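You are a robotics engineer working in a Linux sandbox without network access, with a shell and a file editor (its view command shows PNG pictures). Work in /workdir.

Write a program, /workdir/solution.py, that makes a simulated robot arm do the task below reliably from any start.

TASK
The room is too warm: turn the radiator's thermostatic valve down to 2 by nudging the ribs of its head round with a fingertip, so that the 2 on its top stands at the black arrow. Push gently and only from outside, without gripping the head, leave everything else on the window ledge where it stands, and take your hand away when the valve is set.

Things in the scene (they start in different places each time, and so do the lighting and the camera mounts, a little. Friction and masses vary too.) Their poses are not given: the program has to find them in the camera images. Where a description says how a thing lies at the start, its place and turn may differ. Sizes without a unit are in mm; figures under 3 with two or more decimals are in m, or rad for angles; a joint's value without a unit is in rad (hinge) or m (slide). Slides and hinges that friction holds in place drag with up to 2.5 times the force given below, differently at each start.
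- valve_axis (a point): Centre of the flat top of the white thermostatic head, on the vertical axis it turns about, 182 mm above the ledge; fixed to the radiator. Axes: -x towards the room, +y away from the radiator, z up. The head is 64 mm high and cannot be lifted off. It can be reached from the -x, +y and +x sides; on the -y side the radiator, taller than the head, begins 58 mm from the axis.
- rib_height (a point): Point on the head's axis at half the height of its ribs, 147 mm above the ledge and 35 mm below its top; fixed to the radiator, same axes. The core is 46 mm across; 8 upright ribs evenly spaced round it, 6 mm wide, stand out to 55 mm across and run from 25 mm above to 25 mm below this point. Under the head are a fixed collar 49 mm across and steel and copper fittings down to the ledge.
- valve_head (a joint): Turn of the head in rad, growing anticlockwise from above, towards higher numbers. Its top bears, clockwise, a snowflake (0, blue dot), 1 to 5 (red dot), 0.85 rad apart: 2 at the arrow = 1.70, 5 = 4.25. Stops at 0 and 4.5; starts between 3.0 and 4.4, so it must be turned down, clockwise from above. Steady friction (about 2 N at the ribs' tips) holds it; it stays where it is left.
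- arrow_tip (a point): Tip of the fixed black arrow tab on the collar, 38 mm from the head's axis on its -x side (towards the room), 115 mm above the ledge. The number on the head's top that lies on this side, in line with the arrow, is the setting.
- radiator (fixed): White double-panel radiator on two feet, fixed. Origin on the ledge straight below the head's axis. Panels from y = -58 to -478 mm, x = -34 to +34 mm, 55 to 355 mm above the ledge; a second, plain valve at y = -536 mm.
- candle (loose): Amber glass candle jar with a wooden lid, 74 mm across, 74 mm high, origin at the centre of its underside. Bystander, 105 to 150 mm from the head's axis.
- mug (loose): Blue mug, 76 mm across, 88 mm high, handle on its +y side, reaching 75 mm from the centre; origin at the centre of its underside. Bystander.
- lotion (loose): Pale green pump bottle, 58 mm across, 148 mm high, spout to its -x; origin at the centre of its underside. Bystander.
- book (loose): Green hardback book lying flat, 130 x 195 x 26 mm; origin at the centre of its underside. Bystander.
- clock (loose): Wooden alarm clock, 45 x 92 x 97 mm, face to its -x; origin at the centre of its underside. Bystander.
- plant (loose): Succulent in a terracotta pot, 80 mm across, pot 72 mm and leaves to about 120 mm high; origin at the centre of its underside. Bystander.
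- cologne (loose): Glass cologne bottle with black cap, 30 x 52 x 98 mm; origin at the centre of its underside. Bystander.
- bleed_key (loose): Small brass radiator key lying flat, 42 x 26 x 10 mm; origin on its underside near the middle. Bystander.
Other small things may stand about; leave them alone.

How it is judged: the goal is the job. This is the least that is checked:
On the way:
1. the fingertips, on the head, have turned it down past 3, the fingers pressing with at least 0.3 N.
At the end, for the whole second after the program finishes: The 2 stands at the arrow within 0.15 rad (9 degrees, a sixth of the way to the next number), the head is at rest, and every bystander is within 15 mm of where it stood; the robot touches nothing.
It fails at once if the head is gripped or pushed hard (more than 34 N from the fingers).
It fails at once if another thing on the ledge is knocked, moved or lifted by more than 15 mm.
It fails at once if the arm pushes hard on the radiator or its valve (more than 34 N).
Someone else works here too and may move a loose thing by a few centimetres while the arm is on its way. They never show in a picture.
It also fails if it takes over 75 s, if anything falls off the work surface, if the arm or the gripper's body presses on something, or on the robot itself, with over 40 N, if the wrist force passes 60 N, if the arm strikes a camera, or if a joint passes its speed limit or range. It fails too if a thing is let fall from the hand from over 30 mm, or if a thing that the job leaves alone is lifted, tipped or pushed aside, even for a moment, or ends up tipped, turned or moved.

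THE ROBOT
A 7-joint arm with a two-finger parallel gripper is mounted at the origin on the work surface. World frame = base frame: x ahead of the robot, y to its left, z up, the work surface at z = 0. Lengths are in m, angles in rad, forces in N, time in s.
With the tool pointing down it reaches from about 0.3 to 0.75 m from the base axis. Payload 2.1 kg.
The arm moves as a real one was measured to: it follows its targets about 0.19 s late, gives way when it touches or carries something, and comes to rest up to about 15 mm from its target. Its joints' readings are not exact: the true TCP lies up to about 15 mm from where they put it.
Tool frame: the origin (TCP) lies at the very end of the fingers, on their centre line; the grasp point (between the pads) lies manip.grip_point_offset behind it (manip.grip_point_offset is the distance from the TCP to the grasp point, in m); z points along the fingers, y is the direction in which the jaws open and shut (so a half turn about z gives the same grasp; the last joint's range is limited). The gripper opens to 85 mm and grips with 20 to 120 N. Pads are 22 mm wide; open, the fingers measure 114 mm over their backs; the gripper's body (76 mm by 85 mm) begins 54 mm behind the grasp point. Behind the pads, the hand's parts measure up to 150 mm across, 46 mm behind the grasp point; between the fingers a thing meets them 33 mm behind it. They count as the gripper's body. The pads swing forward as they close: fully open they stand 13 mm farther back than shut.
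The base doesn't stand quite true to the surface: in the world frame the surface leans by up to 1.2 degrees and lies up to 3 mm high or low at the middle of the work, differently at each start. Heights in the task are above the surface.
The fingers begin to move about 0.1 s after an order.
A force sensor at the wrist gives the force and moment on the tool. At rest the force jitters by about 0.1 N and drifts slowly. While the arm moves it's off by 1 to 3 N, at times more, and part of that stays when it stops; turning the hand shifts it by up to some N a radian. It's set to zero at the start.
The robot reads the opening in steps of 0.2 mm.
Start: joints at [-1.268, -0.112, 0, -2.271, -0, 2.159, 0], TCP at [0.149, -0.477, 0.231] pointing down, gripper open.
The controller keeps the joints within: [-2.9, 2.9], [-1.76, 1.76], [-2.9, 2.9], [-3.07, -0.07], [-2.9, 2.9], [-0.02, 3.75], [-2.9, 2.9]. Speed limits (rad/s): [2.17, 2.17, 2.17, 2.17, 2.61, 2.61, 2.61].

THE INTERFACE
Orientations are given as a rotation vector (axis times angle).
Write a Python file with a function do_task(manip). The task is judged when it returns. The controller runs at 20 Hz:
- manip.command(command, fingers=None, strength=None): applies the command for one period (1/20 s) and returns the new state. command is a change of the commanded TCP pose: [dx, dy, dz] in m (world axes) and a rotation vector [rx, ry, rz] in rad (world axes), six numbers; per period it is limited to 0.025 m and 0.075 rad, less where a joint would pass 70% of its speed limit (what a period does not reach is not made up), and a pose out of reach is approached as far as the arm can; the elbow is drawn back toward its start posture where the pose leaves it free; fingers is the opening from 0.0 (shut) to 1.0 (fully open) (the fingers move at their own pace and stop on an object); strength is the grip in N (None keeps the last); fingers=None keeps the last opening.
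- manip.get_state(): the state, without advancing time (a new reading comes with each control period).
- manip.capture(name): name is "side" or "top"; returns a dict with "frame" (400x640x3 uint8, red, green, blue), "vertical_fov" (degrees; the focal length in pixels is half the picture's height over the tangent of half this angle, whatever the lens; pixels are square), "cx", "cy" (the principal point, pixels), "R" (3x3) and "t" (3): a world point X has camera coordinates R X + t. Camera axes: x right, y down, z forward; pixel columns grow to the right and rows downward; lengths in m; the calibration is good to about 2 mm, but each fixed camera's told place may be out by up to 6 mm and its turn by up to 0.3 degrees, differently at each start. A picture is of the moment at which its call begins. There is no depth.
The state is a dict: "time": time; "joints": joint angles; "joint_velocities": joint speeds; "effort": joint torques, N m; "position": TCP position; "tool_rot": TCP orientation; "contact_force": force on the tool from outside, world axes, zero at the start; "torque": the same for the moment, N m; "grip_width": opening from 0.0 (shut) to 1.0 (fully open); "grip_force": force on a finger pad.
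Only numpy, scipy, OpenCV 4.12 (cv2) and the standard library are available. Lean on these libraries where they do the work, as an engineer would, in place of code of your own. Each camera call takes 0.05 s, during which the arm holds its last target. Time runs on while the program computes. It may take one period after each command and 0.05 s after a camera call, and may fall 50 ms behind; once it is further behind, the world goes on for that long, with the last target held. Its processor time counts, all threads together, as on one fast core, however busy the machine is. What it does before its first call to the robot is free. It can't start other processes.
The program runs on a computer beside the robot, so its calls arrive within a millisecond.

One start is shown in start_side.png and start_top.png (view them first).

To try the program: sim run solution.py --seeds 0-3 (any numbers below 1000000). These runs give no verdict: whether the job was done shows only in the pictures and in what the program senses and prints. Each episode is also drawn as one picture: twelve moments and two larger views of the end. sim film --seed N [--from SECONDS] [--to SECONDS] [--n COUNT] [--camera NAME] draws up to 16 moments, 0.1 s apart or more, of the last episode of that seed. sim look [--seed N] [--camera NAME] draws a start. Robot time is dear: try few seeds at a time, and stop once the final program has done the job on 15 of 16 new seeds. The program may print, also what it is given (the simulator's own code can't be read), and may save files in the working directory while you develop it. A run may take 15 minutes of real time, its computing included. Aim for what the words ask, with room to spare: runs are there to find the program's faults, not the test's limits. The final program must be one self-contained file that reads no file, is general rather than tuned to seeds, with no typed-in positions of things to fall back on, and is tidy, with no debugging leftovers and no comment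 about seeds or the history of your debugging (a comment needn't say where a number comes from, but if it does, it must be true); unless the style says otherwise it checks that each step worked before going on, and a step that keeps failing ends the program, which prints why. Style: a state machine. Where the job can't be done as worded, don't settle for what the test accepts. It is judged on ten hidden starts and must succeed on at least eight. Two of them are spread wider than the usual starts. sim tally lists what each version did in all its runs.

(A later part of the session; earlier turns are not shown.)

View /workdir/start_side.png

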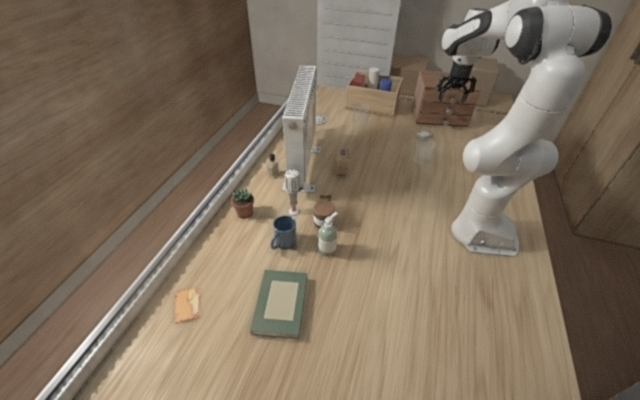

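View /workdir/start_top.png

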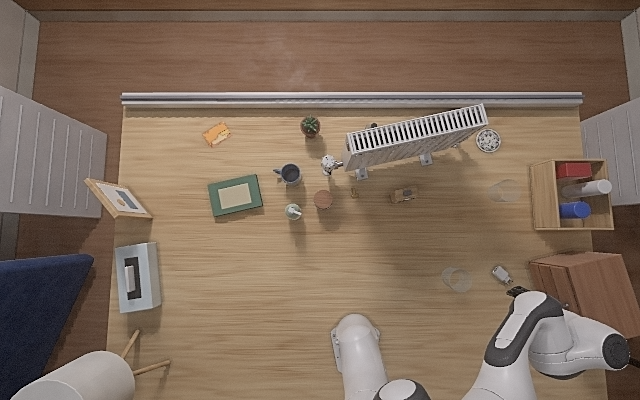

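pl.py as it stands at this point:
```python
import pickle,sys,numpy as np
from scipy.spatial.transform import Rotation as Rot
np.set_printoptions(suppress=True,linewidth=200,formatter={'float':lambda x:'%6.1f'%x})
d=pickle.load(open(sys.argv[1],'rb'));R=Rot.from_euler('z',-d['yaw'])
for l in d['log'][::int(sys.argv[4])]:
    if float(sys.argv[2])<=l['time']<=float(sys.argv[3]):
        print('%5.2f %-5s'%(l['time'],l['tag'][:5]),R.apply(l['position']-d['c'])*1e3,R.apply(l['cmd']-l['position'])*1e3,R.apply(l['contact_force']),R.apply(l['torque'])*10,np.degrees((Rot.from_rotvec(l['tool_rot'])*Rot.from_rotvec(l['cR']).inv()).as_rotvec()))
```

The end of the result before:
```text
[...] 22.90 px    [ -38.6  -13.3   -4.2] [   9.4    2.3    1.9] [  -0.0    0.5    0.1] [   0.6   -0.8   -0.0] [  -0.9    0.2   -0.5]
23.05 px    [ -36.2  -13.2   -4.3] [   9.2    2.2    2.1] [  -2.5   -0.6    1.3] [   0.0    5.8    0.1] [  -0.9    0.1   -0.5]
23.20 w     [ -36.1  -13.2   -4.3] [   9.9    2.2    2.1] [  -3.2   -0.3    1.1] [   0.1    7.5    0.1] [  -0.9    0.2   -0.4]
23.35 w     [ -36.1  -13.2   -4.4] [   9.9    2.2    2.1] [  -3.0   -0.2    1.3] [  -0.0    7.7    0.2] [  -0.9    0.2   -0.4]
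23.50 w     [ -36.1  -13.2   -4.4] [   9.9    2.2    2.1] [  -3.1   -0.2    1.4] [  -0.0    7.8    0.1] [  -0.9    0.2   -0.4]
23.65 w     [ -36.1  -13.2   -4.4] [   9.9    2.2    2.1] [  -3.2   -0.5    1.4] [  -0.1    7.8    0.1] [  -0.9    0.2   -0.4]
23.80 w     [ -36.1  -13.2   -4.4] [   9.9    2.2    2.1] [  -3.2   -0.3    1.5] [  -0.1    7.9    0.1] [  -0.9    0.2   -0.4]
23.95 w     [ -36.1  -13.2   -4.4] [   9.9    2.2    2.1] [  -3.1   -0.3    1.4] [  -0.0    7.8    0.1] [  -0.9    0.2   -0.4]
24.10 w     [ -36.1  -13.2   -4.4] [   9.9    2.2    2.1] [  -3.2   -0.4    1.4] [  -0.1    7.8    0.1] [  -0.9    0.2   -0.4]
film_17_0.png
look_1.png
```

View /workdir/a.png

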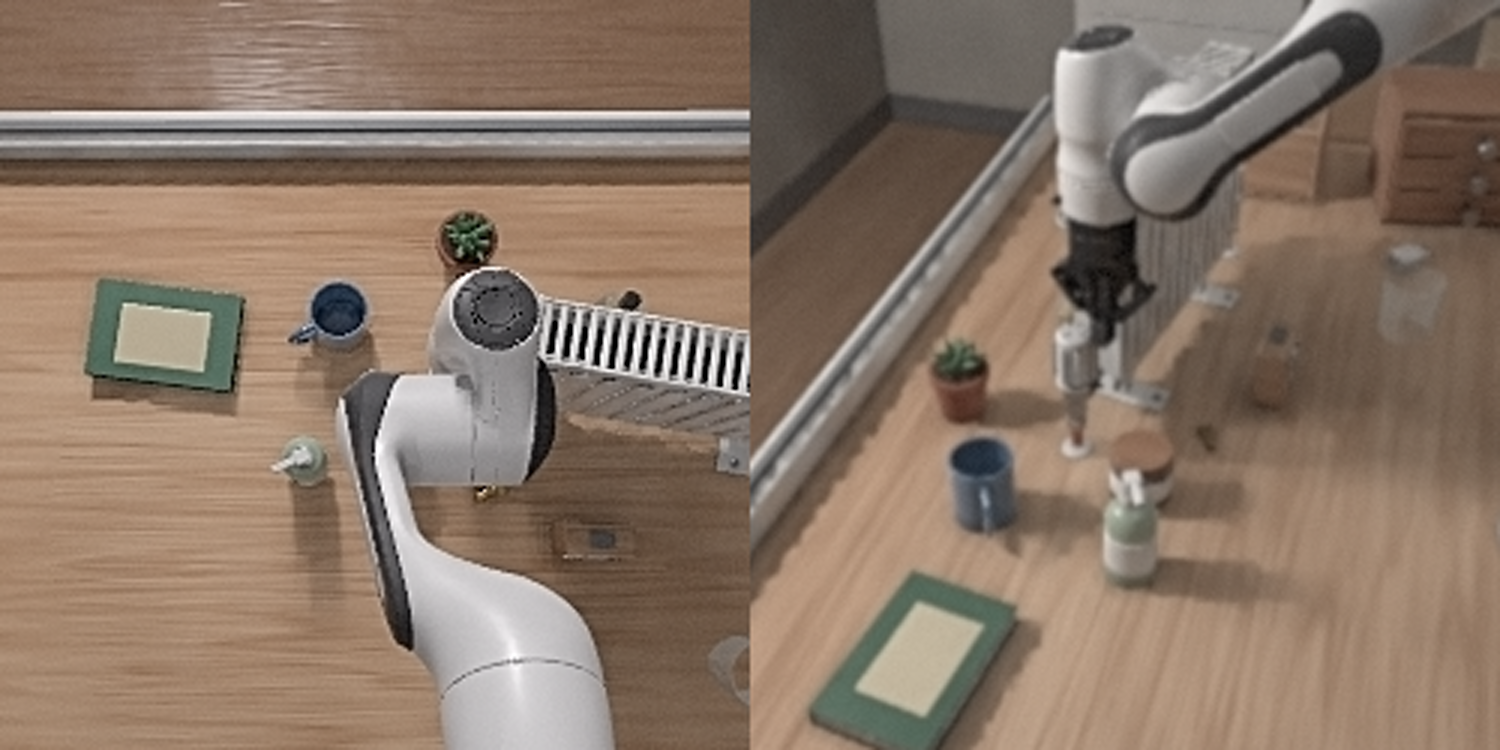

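```bash
cd /workdir; cat > solution.py <<'E'
"""Turn a radiator's thermostatic valve down to 2 with a fingertip.

The top camera finds the radiator by its grille, then the head, and reads the
dial. Light touches place the head in the arm's own coordinates. A corner of
the shut fingers is then set between two ribs and carried round the head, in as
many strokes as are needed. The hand withdraws and the dial is read again.

Lengths are in m, angles in rad, forces in N. The "valve frame" has its origin
at the centre of the head's top, -x towards the arrow, +y away from the radiator.
"""
from collections import deque

import cv2
import numpy as np
from scipy.interpolate import PchipInterpolator
from scipy.spatial.transform import Rotation

DT = 0.05
X, Y, Z = np.eye(3)

# Radiator.
GRILLE_HEIGHT = 0.355
GRILLE_HALF = (0.034, 0.210)
GRILLE_TO_AXIS = 0.268
SLOT_COUNT, SLOT_PITCH, SLOT_HALF = 26, 0.01515, 0.025

# Valve head.
HEAD_HEIGHT = 0.182
CORE_RADIUS = 0.023
RIB_RADIUS = 0.0275
RIB_HALF = 0.003
RIB_PITCH = np.pi / 4
NUMBER_PITCH = 0.85
TARGET = 2 * NUMBER_PITCH
START_RANGE = (2.8, 4.6)
SETTINGS = np.arange(0.0, 4.6, 0.02)
# Marks on the head's top: number, distance from the axis, size, darkness.
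MARKS = [(0, 0.015, 0.0025, 1.8), (1, 0.015, 0.0025, 0.6), (2, 0.015, 0.0025, 1.0),
         (3, 0.015, 0.0025, 1.0), (4, 0.015, 0.0025, 1.0), (5, 0.015, 0.0025, 1.0),
         (0, 0.0085, 0.002, 0.7), (5, 0.0085, 0.002, 0.7)]

# Hand.
TIP_HALF_WIDTH = 0.011
SENSOR_LEVER = 0.265
TRAVEL_HEIGHT = 0.44

# Strokes.
STROKE_DEPTH = 0.021
STROKE_SECTOR = np.radians([28, 122])
FACE_LEAN = np.radians(30)
CLEAR_RADIUS = 0.036
SEAT_FORCE = 2.5


class StepFailed(Exception):
    """A step did not have the effect it should have had."""


def polar(radius, angle):
    radius, angle = np.broadcast_arrays(radius, angle)
    return np.stack([radius * np.cos(angle), radius * np.sin(angle), 0.0 * radius], -1)


def wrap(angle, period=2 * np.pi):
    return (angle + period / 2) % period - period / 2


def grid(centre, yaw, xs, ys):
    """World points of a level grid about centre, turned by yaw."""
    return centre + polar(xs, yaw)[:, None] + polar(ys, yaw + np.pi / 2)[None]


# --------------------------------------------------------------------- vision

class View:
    """A few averaged frames of one camera, with its calibration."""

    def __init__(self, manip, name):
        shots = [manip.capture(name) for _ in range(4)]
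        shot = shots[0]
        self.image = np.mean([s["frame"] for s in shots], 0).astype(np.float32)
        self.grey = cv2.cvtColor(self.image, cv2.COLOR_RGB2GRAY)
        self.white = 2 * self.image.min(-1) - self.image.max(-1)
        self.focal = len(self.image) / 2 / np.tan(np.radians(shot["vertical_fov"]) / 2)
        self.principal = np.array([shot["cx"], shot["cy"]])
        self.R, self.t = np.array(shot["R"]), np.array(shot["t"])

    def project(self, points):
        local = points @ self.R.T + self.t
        return self.focal * local[..., :2] / local[..., 2:] + self.principal

    def unproject(self, pixels, height):
        rays = np.insert((pixels - self.principal) / self.focal, 2, 1.0, axis=-1) @ self.R
        eye = -self.R.T @ self.t
        return eye + rays * (height - eye[2]) / rays[..., 2:]

    def whiteness(self, points):
        return cv2.remap(self.white, self.project(points).astype(np.float32), None, cv2.INTER_LINEAR)


def find_radiator(view):
    """Match the grille; return the match's score, its yaw and where it puts the head's top."""
    step = 0.002
    nx, ny = (round(half / step) for half in GRILLE_HALF)
    x, y = np.mgrid[-nx:nx + 1, -ny:ny + 1] * step
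    slotted = (abs(x) < SLOT_HALF) & (abs(y) < SLOT_COUNT * SLOT_PITCH / 2)
    template = (1 - slotted * np.sin(np.pi * y / SLOT_PITCH) ** 2).astype(np.float32)

    def match(centre, yaw, reach):
        n = round(reach / step)
        points = grid(centre, yaw, np.arange(-nx - n, nx + n + 1) * step, np.arange(-ny - n, ny + n + 1) * step)
        scores = cv2.matchTemplate(view.whiteness(points), template, cv2.TM_CCOEFF_NORMED)
        _, score, _, (col, row) = cv2.minMaxLoc(scores)
        return score, yaw, points[row + nx, col + ny]

    middle = view.unproject(view.principal, GRILLE_HEIGHT)
    _, yaw, centre = max(match(middle, a, 0.45) for a in np.arange(-0.9, 0.91, 0.06))
    score, yaw, centre = max(match(centre, a, 0.04) for a in yaw + np.arange(-0.08, 0.08, 0.004))
    head = centre + polar(GRILLE_TO_AXIS, yaw + np.pi / 2) + (HEAD_HEIGHT - GRILLE_HEIGHT) * Z
    return score, yaw, head


def find_head(view, guess):
    """Fit the white disc of the head's top near guess; return its edge contrast and centre."""
    shifts = np.arange(-0.010, 0.0101, 0.0005)
    centres = grid(guess, 0.0, shifts, shifts).reshape(-1, 1, 3)
    angles = np.linspace(0, 2 * np.pi, 48, endpoint=False)
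    inside = view.whiteness(centres + polar(CORE_RADIUS - 0.0025, angles))
    outside = view.whiteness(centres + polar(CORE_RADIUS + 0.0015, angles))
    contrast = np.tanh((inside - outside) / 60).mean(1)
    return contrast.max(), centres[contrast.argmax(), 0]


def standardise(values):
    return (values - values.mean(-1, keepdims=True)) / (values.std(-1, keepdims=True) + 1e-9)


def dial_scores(view, centre, yaw):
    """For each of SETTINGS, how well its marks correlate with the dark specks on the head."""
    pixels = np.round(view.project(centre)).astype(int) + np.mgrid[-9:10, -9:10].reshape(2, -1).T
    points = view.unproject(pixels, centre[2]) - centre
    on_top = np.linalg.norm(points, axis=1) < CORE_RADIUS - 0.0035
    points, grey = points[on_top], view.grey[pixels[on_top, 1], pixels[on_top, 0]]
    darkness = np.sqrt(np.clip(1 - grey / np.percentile(grey, 60), 0, 1) + 0.02)
    shifts = np.linspace(-0.0016, 0.0016, 5)
    axes = grid(np.zeros(3), 0.0, shifts, shifts).reshape(-1, 3)
    model = 0.0
    for number, radius, size, weight in MARKS:
        mark = polar(radius, yaw + np.pi + SETTINGS - number * NUMBER_PITCH)[:, None] + axes
        model = model + weight * np.exp(-((mark[:, :, None] - points) ** 2).sum(-1) / (2 * size ** 2))
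    return (standardise(model) * standardise(darkness)).mean(-1).max(1)


def best_setting(scores, low, high):
    """The best-scoring setting between low and high, and its score."""
    best = np.where((SETTINGS >= low) & (SETTINGS <= high), scores, -np.inf).argmax()
    return SETTINGS[best], scores[best]


# ------------------------------------------------------------------------ arm

class Arm:
    """The downward-pointing hand, servoed in the valve frame.

    Its heading is the direction of the jaws' axis. A PI loop on the measured
    position takes out the several mm by which joint friction holds the arm back.
    """
    GAIN, INTEGRAL_GAIN, MAX_BIAS = 1.0, 5.0, 0.035
    LAG_PERIODS = 4
    FORCE_GAIN = 0.008

    def __init__(self, manip, origin, yaw):
        self.manip = manip
        self.origin = origin.copy()
        self.frame = Rotation.from_euler("z", yaw)
        self.state = manip.get_state()
        self.sent_position = np.array(self.state["position"])
        self.sent_rotation = Rotation.from_rotvec(self.state["tool_rot"])
        self.goal, self.goal_heading = self.position, self.heading
        self.past_goals = deque([self.goal] * self.LAG_PERIODS, self.LAG_PERIODS)
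        self.bias = np.zeros(3)
        self.forces = deque([np.zeros(3)], 4)
        self.force_zero = np.zeros(3)

    @property
    def position(self):
        return self.frame.inv().apply(self.state["position"] - self.origin)

    @property
    def heading(self):
        jaws = (self.frame.inv() * Rotation.from_rotvec(self.state["tool_rot"])).apply(-Y)
        return np.arctan2(jaws[1], jaws[0])

    @property
    def force(self):
        return self.forces[-1] - self.force_zero

    def tare(self):
        self.force_zero = np.mean(self.forces, 0)

    def shift_origin(self, shift):
        """Move the valve frame's origin; the hand stays where it is."""
        self.origin += self.frame.apply(shift)
        self.goal = self.goal - shift
        self.past_goals = deque([g - shift for g in self.past_goals], self.LAG_PERIODS)

    def step(self, goal, heading=None, press=None):
        """Servo for one period. Along press, a force vector, hold that force instead of the place."""
        self.goal = np.array(goal)
        if heading is not None:
            self.goal_heading = heading
        error = self.past_goals[0] - self.position
        self.past_goals.append(self.goal)
        rate = self.INTEGRAL_GAIN * error
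        if press is not None:
            along = press / np.linalg.norm(press)
            rate += along * ((self.FORCE_GAIN * (press + self.force) - rate) @ along)
        self.bias = np.clip(self.bias + rate * DT, -self.MAX_BIAS, self.MAX_BIAS)
        position = self.origin + self.frame.apply(self.goal + self.bias + np.clip(self.GAIN * error, -0.015, 0.015))
        rotation = self.frame * Rotation.from_euler("xz", [np.pi, self.goal_heading - np.pi / 2])
        shift = position - self.sent_position
        shift /= max(1.0, np.linalg.norm(shift) / 0.024)
        turn = (rotation * self.sent_rotation.inv()).as_rotvec()
        turn /= max(1.0, np.linalg.norm(turn) / 0.07)
        self.state = self.manip.command(np.r_[shift, turn], fingers=0.0, strength=20)
        self.sent_position += shift
        self.sent_rotation = Rotation.from_rotvec(turn) * self.sent_rotation
        # Sideways, the moment measures a force at the fingertips with less noise.
        moment = self.state["torque"]
        force = [-moment[1] / SENSOR_LEVER, moment[0] / SENSOR_LEVER, self.state["contact_force"][2]]
        self.forces.append(self.frame.inv().apply(force))

    def move(self, *waypoints, heading=None, speed=0.12, tolerance=0.002):
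        """Pass smoothly through the waypoints and settle at the last."""
        points = np.array([self.goal, *waypoints])
        lengths = np.r_[0, np.cumsum(np.linalg.norm(np.diff(points, axis=0), axis=1) + 1e-6)]
        path = PchipInterpolator(lengths / lengths[-1], points)
        start = self.goal_heading
        turn = 0.0 if heading is None else heading - start
        periods = int((0.3 + max(lengths[-1] / speed, abs(turn) / 0.9)) / DT)
        for share in np.sin(np.linspace(0, np.pi / 2, periods + 1)[1:]) ** 2:
            self.step(path(share), start + share * turn)
            if np.linalg.norm(self.force) > 12:
                raise StepFailed("the hand met something on its way")
        for period in range(40):
            self.step(points[-1])
            if period >= self.LAG_PERIODS and np.linalg.norm(self.position - self.goal) < tolerance:
                return
        if np.linalg.norm(self.position - self.goal) > 2 * tolerance:
            raise StepFailed("the hand did not reach its place")

    def touch(self, direction, reach, speed=0.02):
        """Advance until the fingertips touch something; return where, and ease off."""
        self.tare()
        start, bias = self.goal, self.bias.copy()
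        threshold = 2.0 if direction[2] else 1.2
        for distance in np.arange(0, reach, speed * DT):
            self.step(start + distance * direction)
            if all((self.force_zero - self.forces[i]) @ direction > threshold for i in (-1, -2)):
                contact = self.position
                self.bias += direction * ((bias - self.bias) @ direction)
                self.past_goals.extend([contact] * self.LAG_PERIODS)
                self.step(contact - 0.002 * direction)
                return contact
        raise StepFailed("the fingertips did not find the head")


# ------------------------------------------------------------------- the task

class ValveTask:
    """State machine: each state is a method that returns the next state."""

    def __init__(self, manip):
        self.manip = manip

    def run(self):
        state = self.locate
        while state:
            state = state()

    def locate(self):
        view = View(self.manip, "top")
        score, self.yaw, guess = find_radiator(view)
        contrast, self.seen_centre = find_head(view, guess)
        self.setting, match = best_setting(dial_scores(view, self.seen_centre, self.yaw), *START_RANGE)
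        print(f"The dial reads {self.setting:.2f} rad.", score, contrast, match)
        self.arm = Arm(self.manip, self.seen_centre, self.yaw)
        return self.approach

    def approach(self):
        arm = self.arm
        beside = 0.075 * Y
        start, end = np.array(arm.state["position"]), arm.origin + arm.frame.apply(beside + 0.03 * Y)
        angles = np.linspace(np.arctan2(start[1], start[0]), np.arctan2(end[1], end[0]), 6)
        radii = np.linspace(np.hypot(*start[:2]), np.hypot(*end[:2]), 6)
        arc = arm.frame.inv().apply(polar(radii, angles) + TRAVEL_HEIGHT * Z - arm.origin)
        arm.move(*arc, beside - 0.025 * Z, heading=0.0, speed=0.27, tolerance=0.004)
        return self.feel_height

    def feel_height(self):
        arm = self.arm
        side = arm.touch(-Y, 0.075, speed=0.025)
        arm.shift_origin((side[1] - RIB_RADIUS - TIP_HALF_WIDTH) * Y)
        arm.move([0, 0.048, -0.02], [0, 0.046, 0.028], [0, 0.008, 0.028], tolerance=0.003)
        top = arm.touch(-Z, 0.06)
        arm.shift_origin(top[2] * Z)
        print(side, top)
        return self.feel_centre

    def feel_centre(self):
        arm = self.arm
        over, band = 0.010 * Z, -0.005 * Z
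        near, far = np.array([-0.056, 0.006, 0]), np.array([0.04, 0.006, 0])
        arm.move(arm.goal + over, near + over, near + band)
        a = arm.touch(X, 0.06)
        arm.shift_origin((a[0] + 0.0305) * X)
        back = arm.goal - 0.004 * X
        arm.move(back, back * [1, 1, 0] + over, far + over, far + band)
        b = arm.touch(-X, 0.025)
        self.tip_half_thickness = (b[0] + 0.0305) / 2 - CORE_RADIUS
        arm.shift_origin((b[0] - 0.0305) / 2 * X)
        arm.move([0.04, 0.012, band[2]], [0.03, 0.038, band[2]], [0, 0.043, band[2]])
        c = arm.touch(-Y, 0.025)
        arm.shift_origin((c[1] - CORE_RADIUS - TIP_HALF_WIDTH) * Y)
        print(a, b, c, self.tip_half_thickness, arm.state["time"])
        return self.seat

    def corner_to_tcp(self, heading):
        return polar(self.tip_half_thickness, heading) + polar(TIP_HALF_WIDTH, heading + np.pi / 2)

    def pose(self, radius, angle):
        heading = angle - FACE_LEAN
        return polar(radius, angle) + self.corner_to_tcp(heading) - STROKE_DEPTH * Z, heading

    def corner(self):
        x, y, _ = self.arm.position - self.corner_to_tcp(self.arm.heading)
        return np.hypot(x, y), np.arctan2(y, x)

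    def pushed_groove(self):
        """Direction of the groove whose leading rib lies against the fingers' side."""
        radius, angle = self.corner()
        heading = self.arm.heading
        rib_edge = heading + np.arcsin(radius * np.sin(angle - heading) / np.hypot(RIB_RADIUS, RIB_HALF))
        return rib_edge - np.arctan2(RIB_HALF, RIB_RADIUS) + RIB_PITCH / 2

    def seat(self):
        arm = self.arm
        self.groove = STROKE_SECTOR[1] - (STROKE_SECTOR[1] - self.setting) % RIB_PITCH
        angle = self.groove - 0.05
        way = [self.pose(CLEAR_RADIUS, a)[0] for a in np.linspace(self.corner()[1], angle, 5)]
        arm.move(arm.goal + polar(0.008, np.arctan2(arm.goal[1], arm.goal[0])), *way, heading=angle - FACE_LEAN)
        arm.touch(-polar(1.0, angle), 0.025, speed=0.015)
        print("seat", self.corner(), self.groove, arm.state["time"])
        return self.push

    def push(self):
        arm = self.arm
        end = max(STROKE_SECTOR[0], self.groove - (self.setting - TARGET))
        _, angle = self.corner()
        for period in range(200):
            left = self.pushed_groove() - end
            if left < 0.008:
                break
            angle -= DT * min(0.5, 0.05 * period, 0.05 + 1.8 * left)
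            angle = max(angle, self.corner()[1] - 0.3)
            arm.step(*self.pose(CORE_RADIUS, angle), press=-polar(SEAT_FORCE, self.corner()[1]))
        self.setting += self.pushed_groove() - self.groove
        print("pushed", self.setting, self.corner(), arm.state["time"])
        return self.release

    def release(self):
        arm = self.arm
        arm.goal = arm.position
        arm.past_goals.extend([arm.goal] * 4)
        arm.bias[:2] = 0
        arm.move(self.pose(CLEAR_RADIUS, self.corner()[1] + 0.12)[0], tolerance=0.004)
        return self.seat if self.setting - TARGET > 0.04 else self.verify

    def verify(self):
        arm = self.arm
        arm.move(arm.goal + [0, 0.02, 0.06], [0, 0.22, 0.12], speed=0.2, tolerance=0.01)
        view = View(self.manip, "top")
        View(self.manip, "side")
        scores = dial_scores(view, self.seen_centre, self.yaw)
        print("final", best_setting(scores, 0, 4.6), best_setting(scores, 1.4, 2.0))


def do_task(manip):
    ValveTask(manip).run()
E
cat > devtail.py <<'E'

import pickle
_L=[];_C=[];_T={}
_step=Arm.step
def _s(self,*a,**k):
    import sys
    f=sys._getframe(1);tag=f.f_code.co_name
    try: _step(self,*a,**k)
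    finally:
        t=_T['t']
        try: ex=np.r_[t.corner(),t.pushed_groove()]
        except Exception: ex=np.zeros(3)
        _L.append(dict(self.state,tag=tag,p=self.position,g=self.goal,b=self.bias.copy(),f=self.force,h=self.heading,ex=ex,o=self.origin.copy()))
Arm.step=_s
class _M:
    def __init__(s,m):s.m=m
    def __getattr__(s,n):return getattr(s.m,n)
    def capture(s,n):
        c=s.m.capture(n);_C.append((n,s.m.get_state()['time'],getattr(_T['t'],'setting',None),c));return c
def do_task(manip):
    np.set_printoptions(precision=4,suppress=True,legacy='1.25');np.seterr(all='ignore')
    t=_T['t']=ValveTask(_M(manip))
    try:
        t.run()
        if 'extra' in globals(): extra(t)
    finally:
        k='%08d'%(abs(_C[0][3]['t'][0])*1e8%1e8);print('log',k)
        pickle.dump(dict(log=_L,caps=_C,yaw=t.yaw,c=t.seen_centre),open('logs/r%s.pk'%k,'wb'))
E
cat > pl.py <<'E'
import pickle,sys,numpy as np
np.set_printoptions(suppress=True,linewidth=200,formatter={'float':lambda x:'%5.1f'%x})
d=pickle.load(open('logs/r%s.pk'%sys.argv[1],'rb'))
for l in d['log'][::int(sys.argv[4])]:
    if float(sys.argv[2])<=l['time']<=float(sys.argv[3]):
        print('%5.2f %-5s'%(l['time'],l['tag'][:5]),l['p']*1e3,'e',(l['g']-l['p'])*1e3,'b',l['b']*1e3,'F',l['f'],'r %.1f a %.3f g %.3f'%(l['ex'][0]*1e3,*l['ex'][1:]))
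E
cat solution.py devtail.py > dev.py; sim run dev.py --seeds 0; python3 pl.py 11705482 5 99 4
```

```text
seed 0: stopped at 8.56 s: the program stopped with an error, or used up its computing time (8.56 s, 1.26 s of it while the program computed)
  peaks (forces smoothed over 0.04 s; joint_speed as a share of its limit): {'wrist_N': 6.35, 'joint_speed': 0.54}
  printed:
    Traceback (most recent call last):
      File "/workdir/dev.py", line 413, in do_task
        t.run()
        ~~~~~^^
      File "/workdir/dev.py", line 279, in run
        state = state()
      File "/workdir/dev.py", line 297, in approach
        arm.move(*arc, beside - 0.025 * Z, heading=0.0, speed=0.27, tolerance=0.004)
        ~~~~~~~~^^^^^^^^^^^^^^^^^^^^^^^^^^^^^^^^^^^^^^^^^^^^^^^^^^^^^^^^^^^^^^^^^^^^
      File "/workdir/dev.py", line 250, in move
        raise StepFailed("the hand did not reach its place")
    program.StepFailed: the hand did not reach its place
    The dial reads 4.16 rad. 0.7035199403762817 0.7810375 0.7783716170346415
    log 11705482
seed 0 drawn, picture: /workdir/pics/film_18_0.png
1 run
 5.11 move  [ -4.4 127.9 259.8] e [  4.4 -23.0  -9.3] b [  3.5  33.1   3.4] F [  0.3   1.5  -0.7] r 0.0 a 0.000 g 0.000
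 5.31 move  [ -5.4 142.2 245.5] e [  5.4 -38.5 -31.1] b [ 11.9  -6.1   4.3] F [ -0.4   1.3  -0.9] r 0.0 a 0.000 g 0.000
 5.51 move  [ 25.2  84.3 215.8] e [-25.2  16.1 -53.4] b [  5.3 -22.0  -3.5] F [  1.2  -1.1   2.3] r 0.0 a 0.000 g 0.000
 5.71 move  [ 19.8  85.2 151.9] e [-19.8   9.9 -45.4] b [-21.4   2.3 -14.3] F [  1.1  -0.7   1.5] r 0.0 a 0.000 g 0.000
 5.91 move  [-14.8 120.8  87.0] e [ 14.8 -32.2 -31.7] b [-28.7  -1.1 -12.8] F [ -0.4   2.1  -1.0] r 0.0 a 0.000 g 0.000
 6.11 move  [-13.0  85.3  51.8] e [ 13.0  -3.1 -37.2] b [ -9.7 -23.0 -10.7] F [  0.2   0.3   0.6] r 0.0 a 0.000 g 0.000
 6.31 move  [  7.8  49.7  13.9] e [ -7.8  27.7 -26.5] b [ -6.0  -4.5 -21.5] F [  1.2  -1.7   1.0] r 0.0 a 0.000 g 0.000
 6.51 move  [ -4.9  85.4 -35.1] e [  4.9 -10.3  10.6] b [-11.5  14.0 -18.7] F [  0.4   0.3  -3.7] r 0.0 a 0.000 g 0.000
 6.71 move  [ -6.9  99.7 -31.5] e [  6.9 -24.7   6.5] b [ -1.9  -7.2  -2.2] F [ -0.1   1.4   0.1] r 0.0 a 0.000 g 0.000
 6.91 move  [ 14.5  55.9 -12.9] e [-14.5  19.1 -12.1] b [ -4.2 -16.2  -4.6] F [  0.9  -1.1   2.7] r 0.0 a 0.000 g 0.000
 7.11 move  [ -0.1  59.5 -29.2] e [  0.1  15.5   4.2] b [-15.8   8.1 -12.5] F [  0.5  -0.4  -0.2] r 0.0 a 0.000 g 0.000
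 7.31 move  [-13.8  98.2 -31.9] e [ 13.8 -23.2   6.9] b [ -7.5   7.9  -4.1] F [ -0.4   1.7  -1.1] r 0.0 a 0.000 g 0.000
 7.51 move  [  7.5  76.8 -14.9] e [ -7.5  -1.8 -10.1] b [ -0.6 -12.6  -4.2] F [  0.7   0.3   1.4] r 0.0 a 0.000 g 0.000
 7.71 move  [  6.5  50.6 -24.8] e [ -6.5  24.4  -0.2] b [-10.9   0.1 -12.7] F [  0.7  -1.2  -0.3] r 0.0 a 0.000 g 0.000
 7.91 move  [-10.1  84.8 -32.9] e [ 10.1  -9.8   7.9] b [-10.1  13.9  -7.5] F [ -0.1   0.7  -0.2] r 0.0 a 0.000 g 0.000
 8.11 move  [ -0.4  92.3 -19.8] e [  0.4 -17.3  -5.2] b [ -1.6  -4.8  -4.3] F [  0.2   1.1   1.5] r 0.0 a 0.000 g 0.000
 8.31 move  [  9.0  55.4 -21.7] e [ -9.0  19.6  -3.3] b [ -6.8  -7.8 -10.5] F [  0.8  -1.1   0.4] r 0.0 a 0.000 g 0.000
 8.51 move  [ -3.9  69.3 -30.9] e [  3.9   5.7   5.9] b [-11.5  11.7  -9.3] F [  0.1  -0.0  -1.4] r 0.0 a 0.000 g 0.000
```

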